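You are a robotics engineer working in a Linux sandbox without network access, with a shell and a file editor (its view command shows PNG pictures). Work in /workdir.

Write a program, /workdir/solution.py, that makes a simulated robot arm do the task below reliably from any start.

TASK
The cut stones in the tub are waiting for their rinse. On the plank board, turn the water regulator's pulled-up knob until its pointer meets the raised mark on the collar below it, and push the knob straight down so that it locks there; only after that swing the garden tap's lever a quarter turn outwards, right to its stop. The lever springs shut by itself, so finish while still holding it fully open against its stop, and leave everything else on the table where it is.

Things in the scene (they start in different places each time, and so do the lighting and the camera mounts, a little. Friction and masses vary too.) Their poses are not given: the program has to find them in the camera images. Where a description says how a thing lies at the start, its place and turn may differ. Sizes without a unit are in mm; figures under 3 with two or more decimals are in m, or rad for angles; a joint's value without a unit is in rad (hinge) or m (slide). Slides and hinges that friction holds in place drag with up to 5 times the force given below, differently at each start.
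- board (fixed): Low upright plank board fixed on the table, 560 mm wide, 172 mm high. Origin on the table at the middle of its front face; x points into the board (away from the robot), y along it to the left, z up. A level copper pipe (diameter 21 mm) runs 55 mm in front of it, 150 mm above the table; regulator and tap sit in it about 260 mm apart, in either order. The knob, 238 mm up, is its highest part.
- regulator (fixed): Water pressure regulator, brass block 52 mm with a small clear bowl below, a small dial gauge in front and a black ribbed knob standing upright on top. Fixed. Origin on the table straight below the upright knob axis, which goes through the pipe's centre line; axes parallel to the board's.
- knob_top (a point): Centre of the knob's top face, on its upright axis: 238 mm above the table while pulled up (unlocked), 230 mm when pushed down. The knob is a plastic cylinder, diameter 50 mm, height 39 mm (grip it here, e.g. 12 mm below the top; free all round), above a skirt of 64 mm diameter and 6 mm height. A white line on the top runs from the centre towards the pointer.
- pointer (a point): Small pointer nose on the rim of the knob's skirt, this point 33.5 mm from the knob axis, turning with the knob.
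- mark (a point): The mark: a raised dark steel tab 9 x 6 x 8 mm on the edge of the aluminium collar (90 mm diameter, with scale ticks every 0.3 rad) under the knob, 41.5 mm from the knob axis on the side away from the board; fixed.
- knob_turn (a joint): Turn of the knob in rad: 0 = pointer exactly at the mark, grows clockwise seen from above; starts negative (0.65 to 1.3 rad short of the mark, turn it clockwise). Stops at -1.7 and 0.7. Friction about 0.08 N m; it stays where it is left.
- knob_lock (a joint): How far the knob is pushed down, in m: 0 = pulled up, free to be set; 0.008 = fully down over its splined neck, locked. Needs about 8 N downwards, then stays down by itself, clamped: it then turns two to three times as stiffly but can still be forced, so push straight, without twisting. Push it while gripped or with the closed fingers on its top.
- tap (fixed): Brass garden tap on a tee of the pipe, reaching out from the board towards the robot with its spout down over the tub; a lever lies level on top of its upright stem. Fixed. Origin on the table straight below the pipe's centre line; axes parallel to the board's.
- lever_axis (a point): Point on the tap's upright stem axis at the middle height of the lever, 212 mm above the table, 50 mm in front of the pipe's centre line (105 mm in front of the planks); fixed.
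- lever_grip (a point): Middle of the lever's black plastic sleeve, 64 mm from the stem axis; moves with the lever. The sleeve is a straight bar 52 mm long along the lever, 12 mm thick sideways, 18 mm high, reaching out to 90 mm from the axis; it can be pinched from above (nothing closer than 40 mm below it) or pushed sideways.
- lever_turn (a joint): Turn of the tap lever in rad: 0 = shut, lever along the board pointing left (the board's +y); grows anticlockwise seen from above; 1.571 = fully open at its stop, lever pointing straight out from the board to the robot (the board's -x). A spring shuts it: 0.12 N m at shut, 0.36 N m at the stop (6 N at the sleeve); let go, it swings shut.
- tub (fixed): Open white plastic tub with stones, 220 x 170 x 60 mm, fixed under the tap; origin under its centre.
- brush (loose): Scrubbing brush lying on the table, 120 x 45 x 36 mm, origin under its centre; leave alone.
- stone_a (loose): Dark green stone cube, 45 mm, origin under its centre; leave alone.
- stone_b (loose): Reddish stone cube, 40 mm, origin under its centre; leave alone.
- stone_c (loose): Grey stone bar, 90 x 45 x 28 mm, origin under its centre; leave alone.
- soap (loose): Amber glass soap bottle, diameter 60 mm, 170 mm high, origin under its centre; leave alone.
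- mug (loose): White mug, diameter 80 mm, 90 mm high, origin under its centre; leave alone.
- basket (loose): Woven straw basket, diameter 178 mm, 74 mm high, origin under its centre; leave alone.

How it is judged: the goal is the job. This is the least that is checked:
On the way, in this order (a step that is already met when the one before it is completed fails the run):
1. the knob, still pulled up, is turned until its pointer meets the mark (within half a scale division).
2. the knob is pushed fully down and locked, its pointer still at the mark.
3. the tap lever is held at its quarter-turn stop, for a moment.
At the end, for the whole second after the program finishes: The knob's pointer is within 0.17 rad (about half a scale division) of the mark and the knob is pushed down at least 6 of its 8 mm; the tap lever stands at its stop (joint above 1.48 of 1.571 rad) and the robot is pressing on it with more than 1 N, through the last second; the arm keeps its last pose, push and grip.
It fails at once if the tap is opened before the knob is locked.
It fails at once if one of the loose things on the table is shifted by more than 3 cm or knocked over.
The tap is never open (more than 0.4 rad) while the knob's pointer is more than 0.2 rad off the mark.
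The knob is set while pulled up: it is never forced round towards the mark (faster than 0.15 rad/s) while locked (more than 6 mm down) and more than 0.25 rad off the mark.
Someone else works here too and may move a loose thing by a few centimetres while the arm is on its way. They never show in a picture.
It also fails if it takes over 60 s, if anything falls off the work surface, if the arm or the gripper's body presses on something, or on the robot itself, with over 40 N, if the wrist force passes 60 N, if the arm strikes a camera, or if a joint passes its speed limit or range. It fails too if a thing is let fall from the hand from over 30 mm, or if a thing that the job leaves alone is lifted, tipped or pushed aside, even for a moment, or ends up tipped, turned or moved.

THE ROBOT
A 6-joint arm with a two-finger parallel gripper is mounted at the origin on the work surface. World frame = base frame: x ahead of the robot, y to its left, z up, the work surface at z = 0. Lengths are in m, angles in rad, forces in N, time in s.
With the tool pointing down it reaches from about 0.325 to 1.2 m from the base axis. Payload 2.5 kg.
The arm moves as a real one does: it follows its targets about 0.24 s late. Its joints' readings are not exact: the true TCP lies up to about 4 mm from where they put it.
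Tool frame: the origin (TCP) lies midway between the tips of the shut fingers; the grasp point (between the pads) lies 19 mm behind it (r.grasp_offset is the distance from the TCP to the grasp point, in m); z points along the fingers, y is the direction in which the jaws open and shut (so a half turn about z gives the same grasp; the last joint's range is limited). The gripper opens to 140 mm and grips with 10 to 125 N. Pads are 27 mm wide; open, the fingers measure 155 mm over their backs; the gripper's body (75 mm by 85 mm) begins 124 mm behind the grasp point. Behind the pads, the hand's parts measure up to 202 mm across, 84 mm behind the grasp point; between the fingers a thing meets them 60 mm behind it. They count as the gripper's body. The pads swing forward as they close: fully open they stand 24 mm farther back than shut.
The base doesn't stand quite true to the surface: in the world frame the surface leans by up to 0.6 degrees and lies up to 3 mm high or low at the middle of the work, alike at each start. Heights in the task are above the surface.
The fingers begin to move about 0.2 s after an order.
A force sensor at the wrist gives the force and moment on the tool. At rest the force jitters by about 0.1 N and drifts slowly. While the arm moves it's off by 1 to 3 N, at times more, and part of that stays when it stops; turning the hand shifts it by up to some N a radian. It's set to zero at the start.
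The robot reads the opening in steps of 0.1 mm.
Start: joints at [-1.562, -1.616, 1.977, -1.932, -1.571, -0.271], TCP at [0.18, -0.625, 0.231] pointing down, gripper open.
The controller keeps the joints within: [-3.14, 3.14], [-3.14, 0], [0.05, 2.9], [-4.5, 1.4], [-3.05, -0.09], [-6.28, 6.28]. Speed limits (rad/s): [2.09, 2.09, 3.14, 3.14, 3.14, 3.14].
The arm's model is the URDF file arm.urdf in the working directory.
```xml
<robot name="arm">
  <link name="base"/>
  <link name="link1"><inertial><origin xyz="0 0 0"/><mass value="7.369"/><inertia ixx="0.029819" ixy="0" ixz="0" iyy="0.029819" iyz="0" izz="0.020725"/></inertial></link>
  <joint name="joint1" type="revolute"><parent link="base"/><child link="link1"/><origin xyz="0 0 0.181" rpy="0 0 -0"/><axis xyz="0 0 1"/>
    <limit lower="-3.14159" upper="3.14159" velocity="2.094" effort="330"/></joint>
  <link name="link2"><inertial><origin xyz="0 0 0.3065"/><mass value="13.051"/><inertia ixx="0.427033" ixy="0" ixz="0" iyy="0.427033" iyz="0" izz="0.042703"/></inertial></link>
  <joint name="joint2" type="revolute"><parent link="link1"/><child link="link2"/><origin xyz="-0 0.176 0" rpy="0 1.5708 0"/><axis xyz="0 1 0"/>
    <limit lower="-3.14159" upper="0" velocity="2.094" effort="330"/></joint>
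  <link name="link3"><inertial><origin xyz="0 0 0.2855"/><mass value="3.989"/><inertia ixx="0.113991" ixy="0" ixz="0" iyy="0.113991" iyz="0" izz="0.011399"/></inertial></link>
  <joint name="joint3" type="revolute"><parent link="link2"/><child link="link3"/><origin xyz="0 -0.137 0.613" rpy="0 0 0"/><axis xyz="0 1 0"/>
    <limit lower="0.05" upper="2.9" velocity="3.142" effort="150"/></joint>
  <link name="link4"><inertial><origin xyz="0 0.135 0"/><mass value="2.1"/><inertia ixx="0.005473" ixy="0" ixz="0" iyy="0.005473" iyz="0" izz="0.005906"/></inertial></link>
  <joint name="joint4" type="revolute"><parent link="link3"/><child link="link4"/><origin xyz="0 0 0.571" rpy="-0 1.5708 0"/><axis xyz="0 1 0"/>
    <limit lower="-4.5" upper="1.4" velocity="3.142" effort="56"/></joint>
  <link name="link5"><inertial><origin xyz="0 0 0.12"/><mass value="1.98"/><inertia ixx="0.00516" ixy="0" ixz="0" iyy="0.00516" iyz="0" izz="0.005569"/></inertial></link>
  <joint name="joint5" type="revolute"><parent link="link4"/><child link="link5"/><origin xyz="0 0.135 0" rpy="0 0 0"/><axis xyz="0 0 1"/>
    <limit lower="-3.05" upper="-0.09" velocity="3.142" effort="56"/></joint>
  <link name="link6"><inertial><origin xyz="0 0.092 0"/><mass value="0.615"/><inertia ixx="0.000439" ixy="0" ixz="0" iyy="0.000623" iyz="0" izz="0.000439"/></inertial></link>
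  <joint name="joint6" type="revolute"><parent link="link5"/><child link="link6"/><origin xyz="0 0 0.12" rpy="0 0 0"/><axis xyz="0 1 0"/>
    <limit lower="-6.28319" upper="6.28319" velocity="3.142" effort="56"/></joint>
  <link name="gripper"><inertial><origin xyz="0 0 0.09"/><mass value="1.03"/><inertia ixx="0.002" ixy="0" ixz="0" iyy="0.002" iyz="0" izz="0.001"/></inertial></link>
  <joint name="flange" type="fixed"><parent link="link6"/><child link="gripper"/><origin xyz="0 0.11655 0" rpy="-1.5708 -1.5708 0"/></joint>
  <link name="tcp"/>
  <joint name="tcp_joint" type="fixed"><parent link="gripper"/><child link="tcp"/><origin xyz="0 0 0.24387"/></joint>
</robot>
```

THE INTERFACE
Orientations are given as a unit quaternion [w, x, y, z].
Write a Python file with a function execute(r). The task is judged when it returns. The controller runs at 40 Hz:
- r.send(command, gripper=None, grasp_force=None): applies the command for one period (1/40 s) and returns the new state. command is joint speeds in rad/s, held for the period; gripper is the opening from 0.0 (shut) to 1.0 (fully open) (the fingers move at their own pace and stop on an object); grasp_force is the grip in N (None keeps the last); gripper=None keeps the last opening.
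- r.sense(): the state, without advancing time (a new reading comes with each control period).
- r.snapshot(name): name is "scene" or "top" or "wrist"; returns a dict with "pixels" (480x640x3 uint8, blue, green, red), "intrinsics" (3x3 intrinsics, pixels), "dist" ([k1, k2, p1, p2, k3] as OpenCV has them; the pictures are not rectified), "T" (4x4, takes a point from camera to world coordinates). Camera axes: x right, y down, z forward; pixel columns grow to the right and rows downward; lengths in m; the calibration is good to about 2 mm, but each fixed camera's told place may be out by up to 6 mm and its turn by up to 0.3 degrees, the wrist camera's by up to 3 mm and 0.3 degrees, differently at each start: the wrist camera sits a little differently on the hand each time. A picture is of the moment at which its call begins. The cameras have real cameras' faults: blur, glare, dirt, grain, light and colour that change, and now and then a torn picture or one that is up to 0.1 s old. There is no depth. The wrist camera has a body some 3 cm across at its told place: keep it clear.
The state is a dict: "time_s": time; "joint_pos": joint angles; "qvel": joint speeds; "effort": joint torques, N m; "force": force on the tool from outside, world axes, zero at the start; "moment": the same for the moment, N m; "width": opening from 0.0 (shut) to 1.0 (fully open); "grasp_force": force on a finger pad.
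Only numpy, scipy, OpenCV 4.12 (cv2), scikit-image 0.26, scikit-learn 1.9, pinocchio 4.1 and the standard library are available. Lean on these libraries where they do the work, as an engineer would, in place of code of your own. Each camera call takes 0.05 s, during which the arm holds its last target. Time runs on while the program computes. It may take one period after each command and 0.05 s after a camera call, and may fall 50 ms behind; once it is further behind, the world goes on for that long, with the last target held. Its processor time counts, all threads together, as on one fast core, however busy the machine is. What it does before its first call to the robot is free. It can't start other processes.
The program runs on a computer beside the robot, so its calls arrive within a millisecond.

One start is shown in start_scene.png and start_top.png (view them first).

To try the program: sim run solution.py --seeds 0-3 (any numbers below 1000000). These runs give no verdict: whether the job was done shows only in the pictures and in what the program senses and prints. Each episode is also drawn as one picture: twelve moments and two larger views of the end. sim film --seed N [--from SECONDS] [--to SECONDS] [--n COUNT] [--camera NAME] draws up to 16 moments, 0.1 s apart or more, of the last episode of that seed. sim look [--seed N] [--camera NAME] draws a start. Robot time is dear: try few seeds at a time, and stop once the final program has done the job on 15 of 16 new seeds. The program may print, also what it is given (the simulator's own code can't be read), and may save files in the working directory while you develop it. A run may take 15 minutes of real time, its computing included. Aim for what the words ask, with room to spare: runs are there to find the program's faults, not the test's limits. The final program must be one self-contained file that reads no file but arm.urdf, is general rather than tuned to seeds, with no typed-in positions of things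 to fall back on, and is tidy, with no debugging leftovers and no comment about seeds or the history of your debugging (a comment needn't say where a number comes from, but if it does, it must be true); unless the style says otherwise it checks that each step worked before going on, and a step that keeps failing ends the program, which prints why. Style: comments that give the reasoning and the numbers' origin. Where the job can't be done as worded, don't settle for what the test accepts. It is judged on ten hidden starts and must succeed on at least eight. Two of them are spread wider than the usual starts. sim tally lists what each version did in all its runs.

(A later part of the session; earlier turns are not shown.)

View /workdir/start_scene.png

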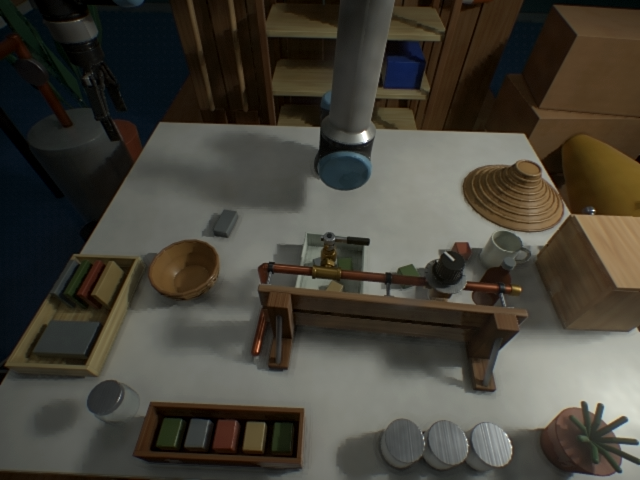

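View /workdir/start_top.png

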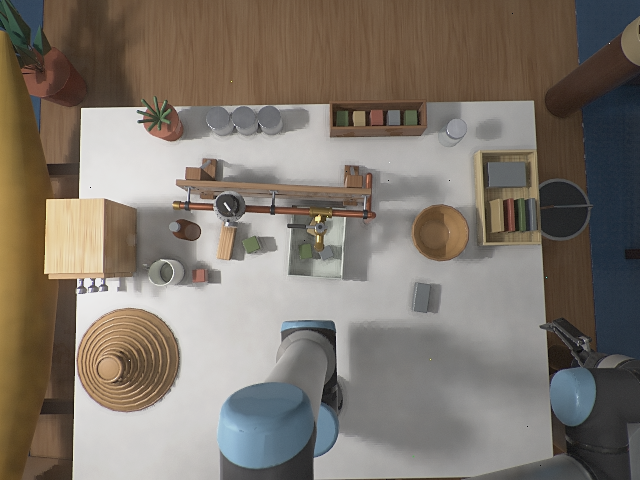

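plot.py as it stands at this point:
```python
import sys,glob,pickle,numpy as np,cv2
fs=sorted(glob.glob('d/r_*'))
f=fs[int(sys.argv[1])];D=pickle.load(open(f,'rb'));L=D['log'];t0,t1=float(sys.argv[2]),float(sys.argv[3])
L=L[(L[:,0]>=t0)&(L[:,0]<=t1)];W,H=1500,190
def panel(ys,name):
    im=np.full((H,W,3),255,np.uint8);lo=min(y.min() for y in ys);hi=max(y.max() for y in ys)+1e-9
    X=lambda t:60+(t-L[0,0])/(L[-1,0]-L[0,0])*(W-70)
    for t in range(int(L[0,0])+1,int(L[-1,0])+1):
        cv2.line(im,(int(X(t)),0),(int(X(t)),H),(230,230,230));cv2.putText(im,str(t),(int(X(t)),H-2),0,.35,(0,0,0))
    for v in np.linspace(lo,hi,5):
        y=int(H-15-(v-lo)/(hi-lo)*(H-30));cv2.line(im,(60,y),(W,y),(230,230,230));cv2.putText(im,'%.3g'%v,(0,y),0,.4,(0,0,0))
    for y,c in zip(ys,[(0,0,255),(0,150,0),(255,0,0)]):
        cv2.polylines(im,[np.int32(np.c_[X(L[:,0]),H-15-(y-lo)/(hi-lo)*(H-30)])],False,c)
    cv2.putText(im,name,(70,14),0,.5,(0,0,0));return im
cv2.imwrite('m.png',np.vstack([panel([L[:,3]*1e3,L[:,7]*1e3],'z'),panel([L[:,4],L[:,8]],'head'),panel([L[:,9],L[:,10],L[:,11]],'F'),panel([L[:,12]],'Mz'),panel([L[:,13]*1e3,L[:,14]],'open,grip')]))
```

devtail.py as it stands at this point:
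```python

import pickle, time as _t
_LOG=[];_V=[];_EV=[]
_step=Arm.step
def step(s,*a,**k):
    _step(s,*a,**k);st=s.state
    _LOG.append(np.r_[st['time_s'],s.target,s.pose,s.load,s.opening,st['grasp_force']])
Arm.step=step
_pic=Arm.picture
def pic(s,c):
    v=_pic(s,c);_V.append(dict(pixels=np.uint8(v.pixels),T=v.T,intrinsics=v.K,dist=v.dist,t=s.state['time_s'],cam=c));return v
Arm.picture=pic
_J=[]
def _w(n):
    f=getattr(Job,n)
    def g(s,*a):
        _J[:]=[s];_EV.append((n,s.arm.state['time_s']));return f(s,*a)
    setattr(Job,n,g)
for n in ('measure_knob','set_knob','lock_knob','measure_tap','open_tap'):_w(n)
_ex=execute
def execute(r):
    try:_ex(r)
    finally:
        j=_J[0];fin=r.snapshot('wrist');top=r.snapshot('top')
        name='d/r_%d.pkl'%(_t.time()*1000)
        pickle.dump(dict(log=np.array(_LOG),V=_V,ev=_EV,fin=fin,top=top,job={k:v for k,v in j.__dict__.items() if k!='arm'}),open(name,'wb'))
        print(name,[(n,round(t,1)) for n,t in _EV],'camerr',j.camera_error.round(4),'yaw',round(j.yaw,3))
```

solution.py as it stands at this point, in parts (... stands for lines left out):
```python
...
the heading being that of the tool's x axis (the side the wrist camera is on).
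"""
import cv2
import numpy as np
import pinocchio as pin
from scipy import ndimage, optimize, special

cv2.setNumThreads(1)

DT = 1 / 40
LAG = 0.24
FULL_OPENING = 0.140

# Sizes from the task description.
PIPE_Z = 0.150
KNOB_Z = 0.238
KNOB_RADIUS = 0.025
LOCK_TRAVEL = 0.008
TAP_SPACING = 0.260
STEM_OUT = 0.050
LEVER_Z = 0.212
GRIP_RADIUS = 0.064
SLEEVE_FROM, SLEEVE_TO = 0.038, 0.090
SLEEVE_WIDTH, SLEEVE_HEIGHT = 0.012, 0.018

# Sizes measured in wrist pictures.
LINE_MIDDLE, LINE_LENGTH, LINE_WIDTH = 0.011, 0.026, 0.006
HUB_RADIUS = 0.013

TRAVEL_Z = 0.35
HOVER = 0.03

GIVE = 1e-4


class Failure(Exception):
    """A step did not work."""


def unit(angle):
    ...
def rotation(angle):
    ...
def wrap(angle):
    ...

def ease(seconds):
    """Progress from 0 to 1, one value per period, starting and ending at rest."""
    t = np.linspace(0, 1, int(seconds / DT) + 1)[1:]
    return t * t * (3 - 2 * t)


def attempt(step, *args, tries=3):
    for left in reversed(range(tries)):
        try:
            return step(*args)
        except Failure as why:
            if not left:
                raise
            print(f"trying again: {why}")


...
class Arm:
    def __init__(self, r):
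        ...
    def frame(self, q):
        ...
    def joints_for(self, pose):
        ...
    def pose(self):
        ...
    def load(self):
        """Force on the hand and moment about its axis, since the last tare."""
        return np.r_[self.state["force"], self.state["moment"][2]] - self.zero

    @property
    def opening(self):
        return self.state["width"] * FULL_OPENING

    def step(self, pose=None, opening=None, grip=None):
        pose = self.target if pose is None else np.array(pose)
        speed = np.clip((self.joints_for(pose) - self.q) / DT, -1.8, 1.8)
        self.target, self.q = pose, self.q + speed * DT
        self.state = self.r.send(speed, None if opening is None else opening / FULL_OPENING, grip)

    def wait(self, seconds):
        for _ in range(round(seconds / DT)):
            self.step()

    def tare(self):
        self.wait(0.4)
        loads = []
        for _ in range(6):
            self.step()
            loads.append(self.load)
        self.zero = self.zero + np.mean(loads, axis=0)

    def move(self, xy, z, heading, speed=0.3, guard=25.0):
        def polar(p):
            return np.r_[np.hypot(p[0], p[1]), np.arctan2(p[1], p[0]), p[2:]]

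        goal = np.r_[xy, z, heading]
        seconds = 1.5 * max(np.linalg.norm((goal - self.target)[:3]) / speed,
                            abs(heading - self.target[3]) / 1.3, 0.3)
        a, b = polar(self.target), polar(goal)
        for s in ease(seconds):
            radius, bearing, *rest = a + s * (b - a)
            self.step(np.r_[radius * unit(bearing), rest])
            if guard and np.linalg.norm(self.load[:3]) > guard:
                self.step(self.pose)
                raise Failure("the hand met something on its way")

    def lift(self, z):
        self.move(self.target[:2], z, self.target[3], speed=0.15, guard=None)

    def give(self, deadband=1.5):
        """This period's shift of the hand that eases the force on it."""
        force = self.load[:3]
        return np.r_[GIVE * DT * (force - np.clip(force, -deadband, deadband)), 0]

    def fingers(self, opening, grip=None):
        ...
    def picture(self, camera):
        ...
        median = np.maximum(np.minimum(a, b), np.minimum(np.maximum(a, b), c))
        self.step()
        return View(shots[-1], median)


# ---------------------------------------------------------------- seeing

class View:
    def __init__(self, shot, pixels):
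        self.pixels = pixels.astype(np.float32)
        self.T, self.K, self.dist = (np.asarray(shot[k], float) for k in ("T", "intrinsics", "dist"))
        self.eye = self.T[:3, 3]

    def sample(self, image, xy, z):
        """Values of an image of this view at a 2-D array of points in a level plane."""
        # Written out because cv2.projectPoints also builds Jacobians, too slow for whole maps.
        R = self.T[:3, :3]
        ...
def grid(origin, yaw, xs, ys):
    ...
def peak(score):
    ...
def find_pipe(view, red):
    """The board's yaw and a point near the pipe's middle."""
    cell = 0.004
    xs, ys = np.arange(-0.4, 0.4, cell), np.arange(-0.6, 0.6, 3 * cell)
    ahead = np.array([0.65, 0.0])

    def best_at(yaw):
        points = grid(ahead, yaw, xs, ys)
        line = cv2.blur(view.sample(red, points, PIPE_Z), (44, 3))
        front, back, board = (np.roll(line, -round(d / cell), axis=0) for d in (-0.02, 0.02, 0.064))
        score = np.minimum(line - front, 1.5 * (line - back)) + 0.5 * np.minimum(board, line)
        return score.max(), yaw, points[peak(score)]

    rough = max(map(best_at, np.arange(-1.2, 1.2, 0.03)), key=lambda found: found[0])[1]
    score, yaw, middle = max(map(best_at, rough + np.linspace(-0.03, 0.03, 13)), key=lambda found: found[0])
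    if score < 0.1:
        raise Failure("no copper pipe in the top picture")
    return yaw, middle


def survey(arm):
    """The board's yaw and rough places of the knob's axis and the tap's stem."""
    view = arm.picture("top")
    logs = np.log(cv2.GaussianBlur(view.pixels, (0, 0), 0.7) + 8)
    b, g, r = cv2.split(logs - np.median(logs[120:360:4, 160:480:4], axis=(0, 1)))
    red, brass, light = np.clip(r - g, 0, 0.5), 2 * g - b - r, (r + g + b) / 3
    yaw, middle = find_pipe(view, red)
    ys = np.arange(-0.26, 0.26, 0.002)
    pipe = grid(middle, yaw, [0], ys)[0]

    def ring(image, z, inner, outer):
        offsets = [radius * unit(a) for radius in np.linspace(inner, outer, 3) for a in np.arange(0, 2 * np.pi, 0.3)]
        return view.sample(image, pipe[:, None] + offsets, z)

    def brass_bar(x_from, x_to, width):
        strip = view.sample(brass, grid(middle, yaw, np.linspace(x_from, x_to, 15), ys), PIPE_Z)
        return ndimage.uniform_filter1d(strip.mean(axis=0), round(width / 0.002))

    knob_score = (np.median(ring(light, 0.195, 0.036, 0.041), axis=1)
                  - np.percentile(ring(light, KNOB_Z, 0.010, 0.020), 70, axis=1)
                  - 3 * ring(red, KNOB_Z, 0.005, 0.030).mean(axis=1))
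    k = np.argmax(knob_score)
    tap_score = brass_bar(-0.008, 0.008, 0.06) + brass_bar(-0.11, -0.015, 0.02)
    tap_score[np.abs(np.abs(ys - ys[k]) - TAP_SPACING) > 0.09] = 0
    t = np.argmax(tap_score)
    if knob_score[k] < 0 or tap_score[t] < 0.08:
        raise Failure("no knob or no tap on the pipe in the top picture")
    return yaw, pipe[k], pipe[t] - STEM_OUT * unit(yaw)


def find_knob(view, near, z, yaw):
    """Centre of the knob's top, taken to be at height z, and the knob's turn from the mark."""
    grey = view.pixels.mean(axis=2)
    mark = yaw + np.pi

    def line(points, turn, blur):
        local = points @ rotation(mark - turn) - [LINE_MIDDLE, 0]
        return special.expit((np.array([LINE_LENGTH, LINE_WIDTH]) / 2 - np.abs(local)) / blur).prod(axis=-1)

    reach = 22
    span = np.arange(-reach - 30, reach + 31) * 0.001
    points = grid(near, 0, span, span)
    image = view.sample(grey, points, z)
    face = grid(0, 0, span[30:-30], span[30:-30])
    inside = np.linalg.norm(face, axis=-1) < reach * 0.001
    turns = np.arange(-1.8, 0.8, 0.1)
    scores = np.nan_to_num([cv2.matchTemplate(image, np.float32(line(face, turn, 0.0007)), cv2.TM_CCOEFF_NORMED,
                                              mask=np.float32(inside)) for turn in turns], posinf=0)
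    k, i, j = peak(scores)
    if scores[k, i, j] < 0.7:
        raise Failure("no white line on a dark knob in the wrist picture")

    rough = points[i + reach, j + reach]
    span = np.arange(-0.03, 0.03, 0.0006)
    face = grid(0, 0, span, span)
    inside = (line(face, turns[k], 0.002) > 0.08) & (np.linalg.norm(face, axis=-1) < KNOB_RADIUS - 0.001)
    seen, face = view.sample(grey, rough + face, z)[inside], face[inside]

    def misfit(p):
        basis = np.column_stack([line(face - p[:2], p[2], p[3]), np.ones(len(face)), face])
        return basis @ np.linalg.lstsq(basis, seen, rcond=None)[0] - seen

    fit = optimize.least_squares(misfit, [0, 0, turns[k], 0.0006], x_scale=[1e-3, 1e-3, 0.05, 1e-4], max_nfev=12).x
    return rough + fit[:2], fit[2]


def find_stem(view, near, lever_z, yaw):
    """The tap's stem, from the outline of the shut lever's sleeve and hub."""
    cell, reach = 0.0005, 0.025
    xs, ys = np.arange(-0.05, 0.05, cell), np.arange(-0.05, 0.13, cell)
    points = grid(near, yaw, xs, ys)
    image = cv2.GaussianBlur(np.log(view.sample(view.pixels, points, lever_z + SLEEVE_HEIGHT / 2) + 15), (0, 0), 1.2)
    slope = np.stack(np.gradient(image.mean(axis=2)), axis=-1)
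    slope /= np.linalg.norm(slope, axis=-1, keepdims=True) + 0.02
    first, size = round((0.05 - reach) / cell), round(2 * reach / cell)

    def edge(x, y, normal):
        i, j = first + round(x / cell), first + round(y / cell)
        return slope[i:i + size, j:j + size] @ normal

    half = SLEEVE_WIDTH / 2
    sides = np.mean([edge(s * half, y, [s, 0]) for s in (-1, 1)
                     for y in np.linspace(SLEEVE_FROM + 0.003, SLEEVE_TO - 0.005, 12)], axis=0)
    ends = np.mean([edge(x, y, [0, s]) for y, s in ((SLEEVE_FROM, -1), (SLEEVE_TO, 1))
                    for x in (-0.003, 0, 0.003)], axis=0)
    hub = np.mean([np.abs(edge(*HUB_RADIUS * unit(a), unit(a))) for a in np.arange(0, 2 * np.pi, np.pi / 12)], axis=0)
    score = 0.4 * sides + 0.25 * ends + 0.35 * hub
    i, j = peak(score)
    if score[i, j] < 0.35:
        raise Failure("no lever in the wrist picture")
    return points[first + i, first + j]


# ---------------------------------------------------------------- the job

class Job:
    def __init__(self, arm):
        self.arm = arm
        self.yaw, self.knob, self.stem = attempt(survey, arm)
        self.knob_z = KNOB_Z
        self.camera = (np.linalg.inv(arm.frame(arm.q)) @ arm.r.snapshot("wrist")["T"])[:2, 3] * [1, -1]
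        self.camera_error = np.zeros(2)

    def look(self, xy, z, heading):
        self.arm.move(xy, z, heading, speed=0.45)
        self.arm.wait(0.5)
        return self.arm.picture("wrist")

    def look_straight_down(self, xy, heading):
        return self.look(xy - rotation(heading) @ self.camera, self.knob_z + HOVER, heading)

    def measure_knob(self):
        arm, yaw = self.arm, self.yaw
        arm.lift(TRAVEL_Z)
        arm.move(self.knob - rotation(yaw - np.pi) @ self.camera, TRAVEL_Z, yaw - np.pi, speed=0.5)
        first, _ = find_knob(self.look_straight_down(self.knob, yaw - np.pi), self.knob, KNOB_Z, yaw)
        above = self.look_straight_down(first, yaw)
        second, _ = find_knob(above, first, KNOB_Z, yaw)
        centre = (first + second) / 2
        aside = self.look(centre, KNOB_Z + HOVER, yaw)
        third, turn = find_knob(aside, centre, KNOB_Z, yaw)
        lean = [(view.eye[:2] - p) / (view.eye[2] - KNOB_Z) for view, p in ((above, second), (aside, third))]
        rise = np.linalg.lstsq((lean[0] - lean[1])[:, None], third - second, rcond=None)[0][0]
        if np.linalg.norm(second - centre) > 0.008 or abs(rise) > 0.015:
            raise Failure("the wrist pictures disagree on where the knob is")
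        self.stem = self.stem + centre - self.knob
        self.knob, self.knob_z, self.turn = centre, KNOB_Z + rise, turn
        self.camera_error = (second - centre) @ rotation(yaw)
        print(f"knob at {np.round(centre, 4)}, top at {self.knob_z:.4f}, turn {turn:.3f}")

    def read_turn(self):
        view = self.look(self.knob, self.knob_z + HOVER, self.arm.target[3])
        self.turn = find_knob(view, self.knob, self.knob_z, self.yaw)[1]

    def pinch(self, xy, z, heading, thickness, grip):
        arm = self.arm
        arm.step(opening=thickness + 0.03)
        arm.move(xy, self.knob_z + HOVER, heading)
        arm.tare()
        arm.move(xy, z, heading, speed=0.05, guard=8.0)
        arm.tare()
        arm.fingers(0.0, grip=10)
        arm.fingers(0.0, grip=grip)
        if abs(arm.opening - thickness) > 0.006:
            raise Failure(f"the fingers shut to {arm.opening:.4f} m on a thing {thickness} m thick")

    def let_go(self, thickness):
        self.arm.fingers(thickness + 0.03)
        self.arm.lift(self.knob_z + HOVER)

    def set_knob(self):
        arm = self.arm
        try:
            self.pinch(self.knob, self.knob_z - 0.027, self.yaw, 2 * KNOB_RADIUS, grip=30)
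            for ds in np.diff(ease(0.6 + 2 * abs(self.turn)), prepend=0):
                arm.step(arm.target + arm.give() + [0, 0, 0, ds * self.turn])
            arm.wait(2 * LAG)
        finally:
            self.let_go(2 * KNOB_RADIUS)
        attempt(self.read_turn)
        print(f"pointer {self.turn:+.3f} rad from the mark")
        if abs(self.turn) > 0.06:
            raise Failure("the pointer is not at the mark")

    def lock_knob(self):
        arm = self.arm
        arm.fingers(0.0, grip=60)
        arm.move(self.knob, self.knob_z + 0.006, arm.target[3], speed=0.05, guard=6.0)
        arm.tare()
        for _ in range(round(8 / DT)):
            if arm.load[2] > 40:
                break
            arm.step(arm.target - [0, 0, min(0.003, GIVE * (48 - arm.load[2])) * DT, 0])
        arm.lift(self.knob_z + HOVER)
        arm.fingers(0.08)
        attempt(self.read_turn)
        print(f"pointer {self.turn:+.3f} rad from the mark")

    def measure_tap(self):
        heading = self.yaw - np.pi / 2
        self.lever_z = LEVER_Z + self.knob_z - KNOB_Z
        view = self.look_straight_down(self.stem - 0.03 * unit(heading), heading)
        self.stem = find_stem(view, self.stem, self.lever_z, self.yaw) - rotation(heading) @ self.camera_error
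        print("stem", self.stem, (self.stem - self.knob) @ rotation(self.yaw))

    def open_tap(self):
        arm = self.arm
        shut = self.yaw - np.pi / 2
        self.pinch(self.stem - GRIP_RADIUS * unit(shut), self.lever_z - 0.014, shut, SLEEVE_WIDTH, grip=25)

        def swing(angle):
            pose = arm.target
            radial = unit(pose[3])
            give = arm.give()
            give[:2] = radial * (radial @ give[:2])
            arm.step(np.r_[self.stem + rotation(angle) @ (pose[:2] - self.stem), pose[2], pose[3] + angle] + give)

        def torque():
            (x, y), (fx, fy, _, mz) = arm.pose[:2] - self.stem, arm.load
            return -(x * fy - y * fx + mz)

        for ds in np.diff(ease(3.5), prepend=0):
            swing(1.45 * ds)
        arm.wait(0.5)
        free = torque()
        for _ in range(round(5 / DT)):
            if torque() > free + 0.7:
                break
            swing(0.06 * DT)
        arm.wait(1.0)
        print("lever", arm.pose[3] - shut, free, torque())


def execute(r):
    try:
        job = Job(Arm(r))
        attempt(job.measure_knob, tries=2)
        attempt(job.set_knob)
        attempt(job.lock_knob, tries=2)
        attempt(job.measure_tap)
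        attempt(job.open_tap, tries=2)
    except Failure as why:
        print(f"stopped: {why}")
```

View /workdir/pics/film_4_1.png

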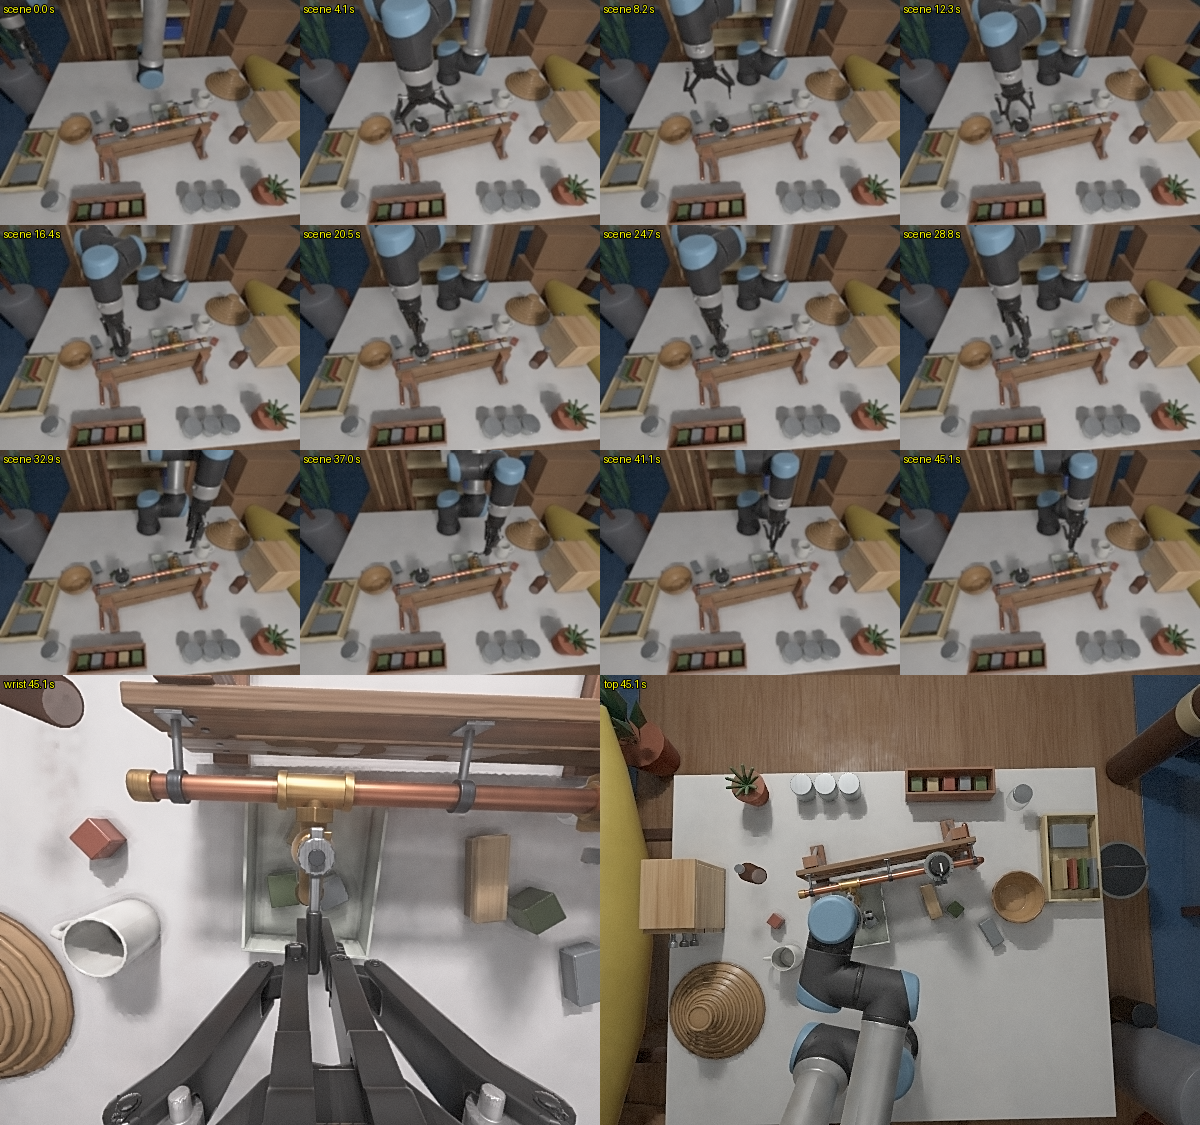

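```bash
cd /workdir; python3 - <<'E'
s=open('solution.py').read()
def rep(a,b):
    global s
    assert s.count(a)==1,a
    s=s.replace(a,b)
rep("cv2.setNumThreads(1)\n","cv2.setNumThreads(1)  # processor time counts over all threads\n")
rep("LAG = 0.24\n","LAG = 0.24  # the arm follows its targets this late\n")
rep("# Sizes measured in wrist pictures.\n","# Sizes measured in wrist pictures: the knob's white line (its middle's distance\n# from the axis, length, width) and the steel hub of the lever.\n")
rep("""TRAVEL_Z = 0.35
HOVER = 0.03

GIVE = 1e-4
""","""TRAVEL_Z = 0.35  # crossing the table, well over the knob and the clutter
HOVER = 0.03  # over the knob's top; height errors add up to about 10 mm

# The hand yields at this many m/s per N. Pressed on the knob the arm measured
# about 15 N/mm; 15000 * GIVE * LAG = 0.36 keeps the force loop from ringing.
GIVE = 1e-4
""")
rep('''def attempt(step, *args, tries=3):
''','''def attempt(step, *args, tries=3):
    """Run a step until it works; its last failure is passed on."""
''')
rep('''        speed = np.clip(''','''        # 1.8 rad/s is under every joint's speed limit.
        speed = np.clip(''')
rep('''    def step(self, pose=None, opening=None, grip=None):
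''','''    def step(self, pose=None, opening=None, grip=None):
        """One control period towards a pose; by default the last target is held."""
''')
rep('''    def tare(self):
''','''    def tare(self):
        """Zero the load at rest, since moving and turning the hand shift the sensor."""
''')
rep('''guard=25.0):
        def polar''','''guard=25.0):
        """Go to a pose, giving up if the force passes the guard (N).

        The path is even in radius and bearing, so it never cuts close to the base.
        """
        def polar''')
rep('''        seconds = 1.5 * max(''','''        # An eased move peaks at 1.5 times its mean speed; the hand turns at up to 1.3 rad/s.
        seconds = 1.5 * max(''')
rep('''        self.move(self.target[:2], z,''','''        # Unguarded: straight up is free, and a lift may begin under load.
        self.move(self.target[:2], z,''')
rep('''that eases the force on it."""''','''that eases forces beyond the sensor's error."""''')
rep('''        seen = []
''','''        seen = []
        # At least 0.5 s, as the fingers only start 0.2 s after the order.
''')
rep('''class View:
''','''class View:
    """A picture with its calibration."""

''')
rep('''

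def grid(''','''
    def lean(self, xy, z):
        """Sideways run of the sight line to a point, per metre of height."""
        return (self.eye[:2] - xy) / (self.eye[2] - z)


def grid(''')
rep('''    """The board's yaw and a point near the pipe's middle."""
''','''    """The board's yaw and a point near the pipe's middle.

    The pipe is a red line half a metre long with less red on both sides. The
    board's top edge, 64 mm behind it, tells it from other long reddish things.
    """
''')
rep('''    ahead = np.array([0.65, 0.0])
''','''    ahead = np.array([0.65, 0.0])  # the search covers the table in front of the robot
''')
rep('''    if score < 0.1:
''','''    if score < 0.1:  # real pipes score over 0.2
''')
rep('''    logs = np.log(''','''    # Log colours relative to the (white) table cancel the light's strength and tint.
    logs = np.log(''')
rep('''    knob_score = (''','''    # The knob is a dark, colourless disc within the lighter collar.
    knob_score = (''')
rep('''    tap_score = brass_bar(''','''    # The tap is a brass tee on the pipe with a brass body reaching out in front.
    tap_score = brass_bar(''')
rep('''and the knob's turn from the mark."""
''','''and the knob's turn from the mark.

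    Both come from the white line, far plainer than the pointer it aims at. The
    mark is on the side away from the board, so the board's yaw gives its direction.
    """
''')
rep('''    reach = 22
''','''    # Rough match of the top face, within 30 mm and over the knob's range of turn, at 1 mm a cell.
    reach = 22
''')
rep('''    rough = points[i + reach''','''    # Fine fit of place, turn and blur; brightness and shading are solved linearly.
    rough = points[i + reach''')
rep('''    slope /= np''','''    # Near unit length, so that an edge counts by its direction and glints do not dominate.
    slope /= np''')
rep('''    def edge(x, y, normal):
''','''    def edge(x, y, normal):
        """Brightening along the normal at (x, y) from the stem, for every trial stem."""
''')
rep('''    half = SLEEVE_WIDTH / 2
''','''    # The black sleeve is darker than what is round it; the shiny hub may be either.
    half = SLEEVE_WIDTH / 2
''')
s=s[:s.index("class Job:")]+'''class Job:
    def __init__(self, arm):
        self.arm = arm
        self.yaw, self.knob, self.stem = attempt(survey, arm)
        self.knob_z = KNOB_Z
        self.turn = None
        # The wrist camera's told offset from the hand's axis, and the shift that its
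        # mounting error puts into measurements; both in axes that turn with the heading.
        self.camera = (arm.r.snapshot("wrist")["T"][:2, 3] - arm.target[:2]) @ rotation(arm.target[3])
        self.camera_error = np.zeros(2)

    def sight(self, xy, heading, find, *args):
        """Run a finder on a wrist picture taken with the hand over xy; returns (view, found).

        Glare and lens dirt depend on the viewpoint, so further tries are made from aside.
        """
        sides = iter((0, 0.03, -0.03))

        def look():
            self.arm.move(xy + next(sides) * unit(heading + np.pi / 2), self.knob_z + HOVER, heading, speed=0.45)
            self.arm.wait(2 * LAG)
            view = self.arm.picture("wrist")
            return view, find(view, *args, self.yaw)

        return attempt(look)

    def camera_over(self, xy, heading):
        """Where the hand must be for the wrist camera to stand straight over xy."""
        return xy - rotation(heading) @ self.camera

    def measure_knob(self):
        arm, ahead, back = self.arm, self.yaw, self.yaw - np.pi
        arm.lift(TRAVEL_Z)
        arm.move(self.camera_over(self.knob, back), TRAVEL_Z, back, speed=0.5)
        # Seen from straight above, a wrong height does not shift the knob. Half a turn of
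        # the hand reverses the camera's mounting error, so the mean is free of that too.
        _, (first, _) = self.sight(self.camera_over(self.knob, back), back, find_knob, self.knob, KNOB_Z)
        above, (second, _) = self.sight(self.camera_over(first, ahead), ahead, find_knob, first, KNOB_Z)
        centre = (first + second) / 2
        # With the hand over the knob the camera looks aslant: the parallax gives the height.
        aslant, (third, turn) = self.sight(centre, ahead, find_knob, centre, KNOB_Z)
        base = above.lean(second, KNOB_Z) - aslant.lean(third, KNOB_Z)
        rise = (third - second) @ base / (base @ base)
        # The limits are about 1.5 times what the stated errors of camera, arm and table allow.
        if np.linalg.norm(second - centre) > 0.008 or abs(rise) > 0.018:
            raise Failure("the wrist pictures disagree on where the knob is")
        self.stem = self.stem + centre - self.knob  # the top camera errs alike on both
        self.knob, self.knob_z, self.turn = centre, KNOB_Z + rise, turn
        self.camera_error = (second - centre) @ rotation(ahead)
        print(f"knob at {np.round(centre, 4)}, its top at {self.knob_z:.4f} m, pointer {turn:+.3f} rad from the mark")

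    def inspect_knob(self):
        """Update the knob's turn; returns how far its top lies below the pulled-up height."""
        heading = self.arm.target[3]
        view, (centre, self.turn) = self.sight(self.knob, heading, find_knob, self.knob, self.knob_z)
        lean = view.lean(centre, self.knob_z)
        return (centre - rotation(heading) @ self.camera_error - self.knob) @ lean / (lean @ lean)

    def pinch(self, xy, z, heading, thickness, grip):
        """Grip a fixed thing from above, lightly at first so that the hand centres on it."""
        arm = self.arm
        arm.step(opening=thickness + 0.03)
        arm.move(xy, self.knob_z + HOVER, heading)
        arm.tare()
        arm.move(xy, z, heading, speed=0.07, guard=8.0)
        arm.tare()
        arm.fingers(0.0, grip=10)
        arm.fingers(0.0, grip=grip)
        if abs(arm.opening - thickness) > 0.006:
            raise Failure(f"the fingers shut to {arm.opening:.4f} m on a thing {thickness} m thick")

    def let_go(self, thickness):
        self.arm.fingers(thickness + 0.03)
        self.arm.lift(self.knob_z + HOVER)

    def set_knob(self):
        arm = self.arm
        try:
            # The fingertips stay 12 mm clear of the skirt. The stiffest knob (0.4 N m)
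            # needs 8 N of friction at each pad, which a 30 N grip leaves room for.
            self.pinch(self.knob, self.knob_z - 0.027, self.yaw, 2 * KNOB_RADIUS, grip=30)
            # The turn counts clockwise and the heading anticlockwise, so adding it undoes it.
            turn, self.turn = self.turn, 0.0
            for share in np.diff(ease(0.5 + 1.5 * abs(turn)), prepend=0):
                arm.step(arm.target + arm.give() + [0, 0, 0, share * turn])
            arm.wait(2 * LAG)
        finally:
            self.let_go(2 * KNOB_RADIUS)
        self.depth_unlocked = self.inspect_knob()
        print(f"knob turned: pointer {self.turn:+.3f} rad from the mark")
        if abs(self.turn) > 0.06:  # a fifth of a scale division
            raise Failure("the pointer is not at the mark")

    def press_knob(self):
        """Push down with the shut fingers on the knob's axis, where they cannot twist it."""
        arm = self.arm
        arm.step(opening=0.0, grip=60)
        arm.tare()
        # 7 mm clears the 3 mm by which the camera's mounting can falsify the height.
        arm.move(self.knob, self.knob_z + 0.007, arm.target[3], speed=0.05, guard=8.0)
        arm.tare()
        touch, drag = None, 0.0
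        for _ in range(round(9 / DT)):
            z, force = arm.pose[2], arm.load[2]
            if touch is None and force > 3:
                touch = z
            travel = 0.0 if touch is None else touch - z
            if travel < LOCK_TRAVEL - 0.002:
                drag = max(drag, force)
            # At the bottom the force climbs well past the sliding drag. 45 N is more than
            # the stiffest knob's 40 N, and safely under the wrist's 60 N.
            if force > 45 or (travel > LOCK_TRAVEL - 0.0005 and force > drag + 12):
                return
            if z < self.knob_z - 2 * LOCK_TRAVEL:
                break
            shift = arm.give()
            shift[2] = -min(0.005, 1.5 * GIVE * (52 - force)) * DT
            arm.step(arm.target + shift)
        raise Failure("the knob's bottom stop was not felt")

    def lock_knob(self):
        try:
            self.press_knob()
        finally:
            self.arm.lift(self.knob_z + HOVER)
            self.arm.step(opening=0.08)  # out of the camera's way
        depth = self.inspect_knob() - self.depth_unlocked
        print(f"knob pushed: {1000 * depth:.1f} mm down, pointer {self.turn:+.3f} rad from the mark")
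        if depth < LOCK_TRAVEL - 0.002:
            raise Failure("the knob did not stay down")
        if abs(self.turn) > 0.12:
            raise Failure("the pointer left the mark as the knob was locked")

    def measure_tap(self, lever_z):
        heading = self.yaw - np.pi / 2
        between = self.stem - GRIP_RADIUS / 2 * unit(heading)  # of hub and sleeve
        _, stem = self.sight(self.camera_over(between, heading), heading, find_stem, self.stem, lever_z)
        stem = stem - rotation(heading) @ self.camera_error
        out, along = (stem - self.knob) @ rotation(self.yaw)
        if abs(out + STEM_OUT) > 0.012:
            raise Failure("the tap is not in line with the regulator")
        # Two points measured from close by, 260 mm apart, sharpen the top camera's yaw.
        self.stem, self.yaw = stem, self.yaw - (out + STEM_OUT) / along
        print(f"tap's stem at {np.round(stem, 4)}")

    def lever_torque(self):
        """The opening torque that the hand puts on the lever, about the stem."""
        (x, y), (fx, fy, _, mz) = self.arm.pose[:2] - self.stem, self.arm.load
        return y * fx - x * fy - mz

    def swing(self, angle):
        """One period's turn of the hand round the stem, yielding along the lever and in height."""
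        arm = self.arm
        if np.linalg.norm(arm.load[:3]) > 35:
            raise Failure("the lever jams")
        pose, shift = arm.target, arm.give()
        along = unit(pose[3])
        shift[:2] = along * (along @ shift[:2])
        arm.step(np.r_[self.stem + rotation(angle) @ (pose[:2] - self.stem), pose[2], pose[3] + angle] + shift)

    def hold_at_stop(self, shut):
        """Swing the pinched lever to just short of its stop, then feel the rest of the way."""
        arm = self.arm
        for share in np.diff(ease(3.0), prepend=0):
            self.swing(share * (np.pi / 2 - 0.07))
        arm.wait(2 * LAG)
        spring = self.lever_torque()
        held = 0.0
        for _ in range(round(6 / DT)):
            # Aim at 0.7 N m over the spring: 11 N at the sleeve, well above the sensor's error.
            extra = self.lever_torque() - spring
            self.swing(0.05 * (0.7 - extra) * DT)
            held = held + DT if extra > 0.45 else 0.0
            if held > 0.8:
                break
        else:
            raise Failure("the lever's stop was not felt")
        angle = arm.pose[3] - shut
        if abs(angle - np.pi / 2) > 0.07 or abs(arm.opening - SLEEVE_WIDTH) > 0.004:
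            raise Failure("the lever is not in the fingers at a quarter turn")
        print(f"tap held open: hand turned {angle:.3f} rad, {extra:.2f} N m against the stop")

    def open_tap(self):
        lever_z = LEVER_Z + self.knob_z - KNOB_Z
        self.measure_tap(lever_z)
        shut = self.yaw - np.pi / 2
        try:
            # The fingertips reach 5 mm below the sleeve; 25 N outweighs the push on the stop.
            self.pinch(self.stem - GRIP_RADIUS * unit(shut), lever_z - 0.014, shut, SLEEVE_WIDTH, grip=25)
            self.hold_at_stop(shut)
        except Failure:
            self.let_go(SLEEVE_WIDTH)
            raise


def execute(r):
    try:
        job = Job(Arm(r))
        attempt(job.measure_knob, tries=2)
        attempt(job.set_knob)
        attempt(job.lock_knob, tries=2)
        attempt(job.open_tap, tries=2)
    except Failure as why:
        print(f"stopped: {why}")
'''
rep("        self.turn = None\n","        self.turn = self.depth_unlocked = None\n")
open('solution.py','w').write(s)
E
sed -i "s/'measure_tap',//" devtail.py
cat solution.py devtail.py > dev.py; sim run dev.py --seeds 9,11,17,39 || sim run dev.py --seeds 9
```

```text
seed 9: ran (39.47 s, 0.32 s of it while the program computed)
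  peaks (forces smoothed over 0.04 s; joint_speed as a share of its limit): {'wrist_N': 30.41, 'joint_speed': 0.53}
  printed:
    knob at [0.4961 0.1622], its top at 0.2344 m, pointer -0.783 rad from the mark
    knob turned: pointer +0.000 rad from the mark
    knob pushed: 8.8 mm down, pointer -0.009 rad from the mark
    tap's stem at [ 0.5459 -0.1169]
    tap held open: hand turned 1.579 rad, 0.69 N m against the stop
    d/r_1799223161835.pkl [('measure_knob', 0.2), ('set_knob', 10.7), ('lock_knob', 18.9), ('open_tap', 25.7)] camerr [-0.0003 -0.0017] yaw 0.354
seed 11: ran (49.29 s, 0.22 s of it while the program computed)
  peaks (forces smoothed over 0.04 s; joint_speed as a share of its limit): {'wrist_N': 37.61, 'joint_speed': 0.57}
  printed:
    knob at [0.6151 0.2346], its top at 0.2354 m, pointer -0.843 rad from the mark
    knob turned: pointer +0.009 rad from the mark
    knob pushed: 8.2 mm down, pointer +0.013 rad from the mark
    tap's stem at [ 0.4975 -0.0084]
    trying again: the lever jams
    tap's stem at [ 0.4951 -0.0146]
    tap held open: hand turned 1.593 rad, 0.73 N m against the stop
    d/r_1799223171453.pkl [('measure_knob', 0.2), ('set_knob', 10.7), ('lock_knob', 19.0), ('open_tap', 26.3), ('open_tap', 35.0)] camerr [-0.0031 -0.0013] yaw -0.267
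seed 17: ran (40.23 s, 0.33 s of it while the program computed)
  peaks (forces smoothed over 0.04 s; joint_speed as a share of its limit): {'wrist_N': 29.54, 'joint_speed': 0.57}
  printed:
    knob at [ 0.5981 -0.0059], its top at 0.2361 m, pointer -1.084 rad from the mark
    knob turned: pointer -0.007 rad from the mark
    knob pushed: 7.9 mm down, pointer -0.009 rad from the mark
    tap's stem at [ 0.4055 -0.2087]
    tap held open: hand turned 1.583 rad, 0.71 N m against the stop
    d/r_1799223161930.pkl [('measure_knob', 0.2), ('set_knob', 10.8), ('lock_knob', 19.4), ('open_tap', 26.8)] camerr [ 0.0011 -0.0004] yaw -0.58
seed 39: ran (39.62 s, 0.32 s of it while the program computed)
  peaks (forces smoothed over 0.04 s; joint_speed as a share of its limit): {'wrist_N': 28.86, 'joint_speed': 0.57}
  printed:
    knob at [0.53   0.2083], its top at 0.2347 m, pointer -0.676 rad from the mark
    knob turned: pointer -0.020 rad from the mark
    knob pushed: 8.1 mm down, pointer -0.015 rad from the mark
    tap's stem at [ 0.492 -0.059]
    tap held open: hand turned 1.577 rad, 0.71 N m against the stop
    d/r_1799223159969.pkl [('measure_knob', 0.2), ('set_knob', 10.8), ('lock_knob', 18.8), ('open_tap', 25.8)] camerr [ 0.0002 -0.0015] yaw 0.045
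seed 9 drawn, picture: /workdir/pics/film_8_9.png
seed 11 drawn, picture: /workdir/pics/film_8_11.png
seed 17 drawn, picture: /workdir/pics/film_8_17.png
seed 39 drawn, picture: /workdir/pics/film_8_39.png
4 run
```

```bash
cd /workdir; cat > t4.py <<'E'
from solution import *
import pickle,glob,sys
out=[]
for f in sorted(glob.glob('d/r_*'))[int(sys.argv[1]):]:
    D=pickle.load(open(f,'rb'));J=D['job'];t=[t for n,t in D['ev'] if n in('open_tap','measure_tap')][0]
    for s in D['V']:
        if s['t']<t:continue
        v=View(s,s['pixels']);yaw=J['yaw'];z=J['knob_z']-.026
        try: st=find_stem(v,J['stem'],z,yaw)
        except Failure: st=J['stem'];print('fail')
        im=v.sample(s['pixels'],grid(st,yaw,-np.arange(-.07,.04,.0004),-np.arange(-.11,.04,.0004)),z+.009)
        cv2.circle(im,(275,175),32,(0,255,0));cv2.rectangle(im,(50,160),(180,190),(0,255,0));out.append(im)
        print(f,st,(st-rotation(yaw-np.pi/2)@J['camera_error']-J['knob'])@rotation(yaw))
while len(out)%4:out.append(out[0]*0)
cv2.imwrite('m0.png',np.vstack([np.hstack(out[i:i+4]) for i in range(0,len(out),4)]))
E
python3 t4.py 0; python3 plot.py -1 18 50
```

View /workdir/m0.png

View /workdir/m.png

```text
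fail
d/r_1799222967742.pkl [0.48092986 0.10042656] [-0.04970896  0.27438666]
d/r_1799222967742.pkl [0.48246404 0.10323659] [-0.04770896  0.27688666]
d/r_1799223159969.pkl [ 0.49134395 -0.05603409] [-0.04897377 -0.26213451]
d/r_1799223159969.pkl [ 0.48998073 -0.05909866] [-0.05047377 -0.26513451]
d/r_1799223161835.pkl [ 0.54396853 -0.11605777] [-0.04977795 -0.27795372]
d/r_1799223161835.pkl [ 0.54384576 -0.11716904] [-0.05027795 -0.27895372]
d/r_1799223161930.pkl [ 0.4073299  -0.20686277] [-0.04906865 -0.27153521]
d/r_1799223161930.pkl [ 0.40499411 -0.20951683] [-0.04956865 -0.27503521]
d/r_1799223171453.pkl [ 0.49508547 -0.00887709] [-0.05021338 -0.26955067]
d/r_1799223171453.pkl [ 0.49442538 -0.01128838] [-0.05021338 -0.27205067]
d/r_1799223171453.pkl [ 0.49490764 -0.01142039] [-0.04971338 -0.27205067]
```

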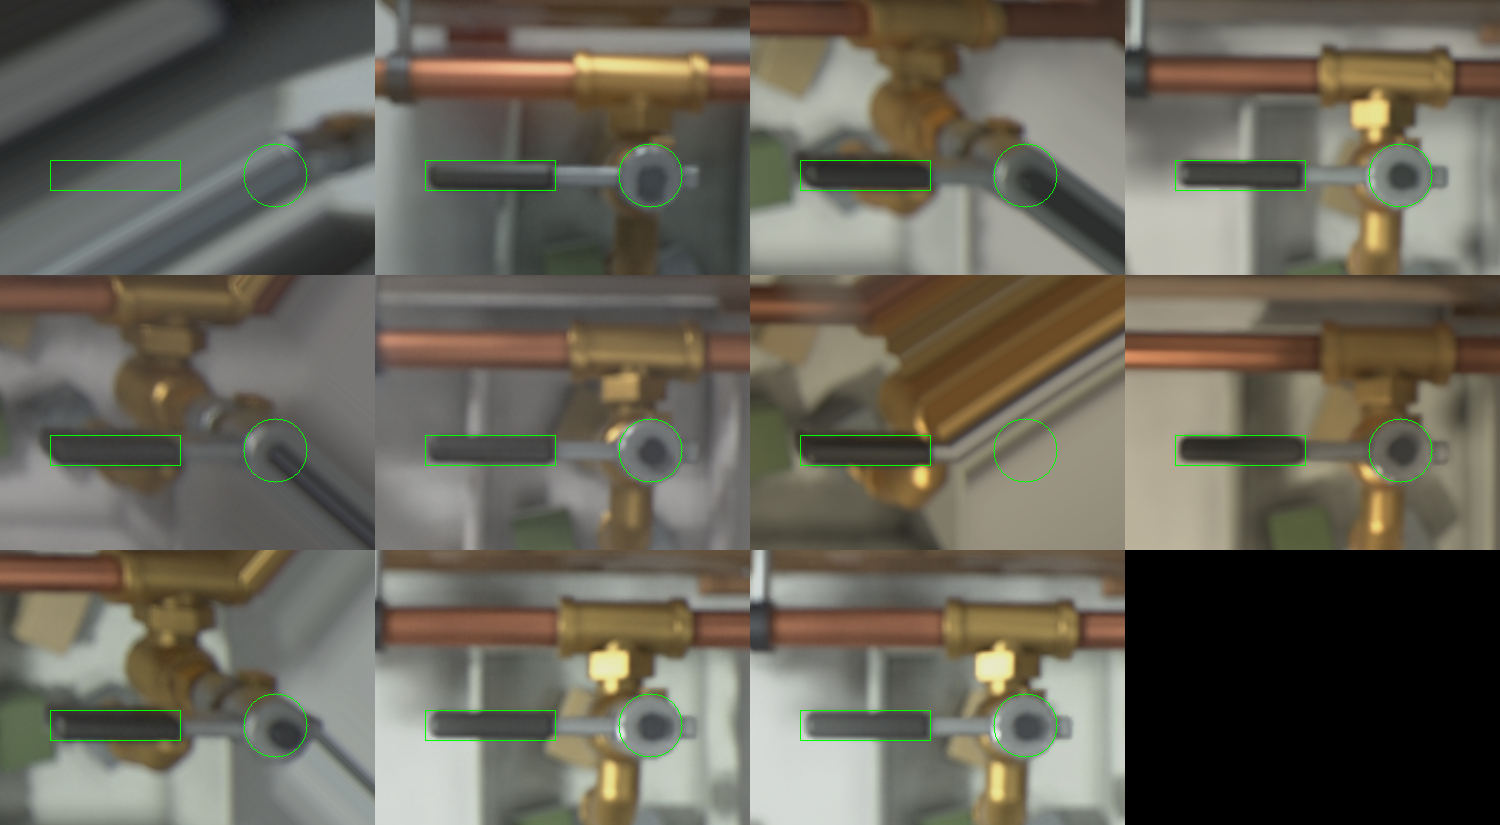

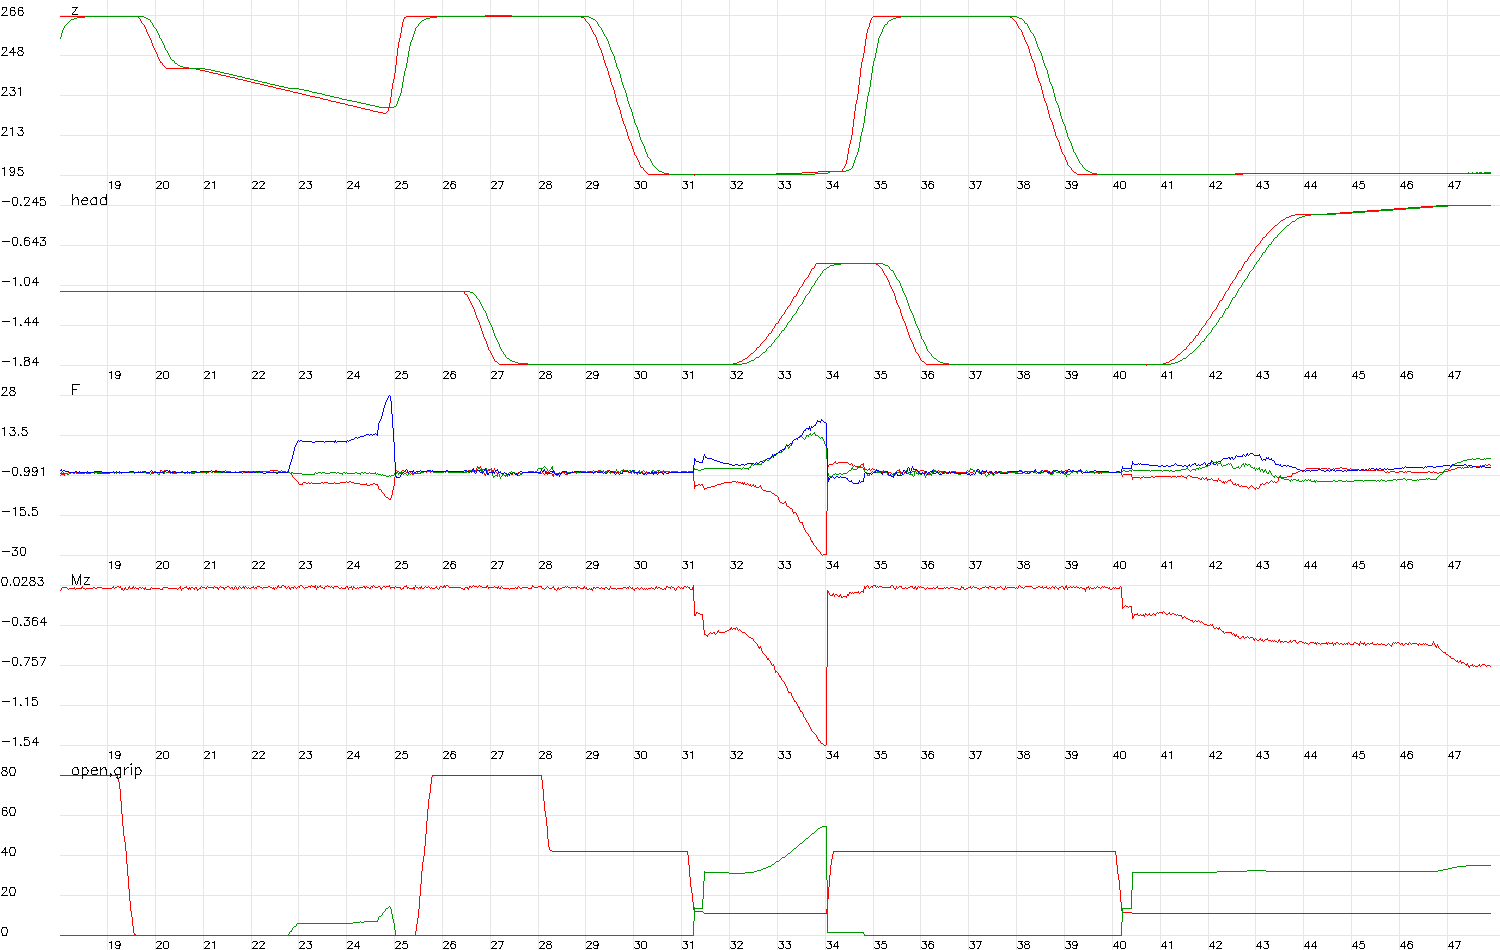

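```bash
cd /workdir; cat > t5.py <<'E'
from solution import *
import pickle,glob,sys
for f in sorted(glob.glob('d/r_*'))[int(sys.argv[1]):]:
    D=pickle.load(open(f,'rb'));J=D['job'];s=D['V'][0]
    class A:
        def picture(_,c):return View(s,s['pixels'])
    y,k,t=survey(A());R=rotation(y)
    print(f,round(y-J['yaw'],3),((k-J['knob'])@R*1e3).round(),((t-k+J['knob']-J['stem'])@R*1e3).round())
cv2.imwrite('m.png',cv2.resize(s['pixels'][130:300,150:420],None,fx=4,fy=4,interpolation=cv2.INTER_CUBIC))
E
python3 t5.py 0
```

View /workdir/m.png

```text
d/r_1799222967742.pkl 0.0 [-7. 12.] [-2. -0.]
d/r_1799223159969.pkl -0.0 [-1. -1.] [-0.  3.]
d/r_1799223161835.pkl 0.006 [ 7. -0.] [2. 5.]
d/r_1799223161930.pkl -0.005 [-8.  4.] [-1.  1.]
d/r_1799223171453.pkl 0.007 [-10. -32.] [ 2. 32.]
```

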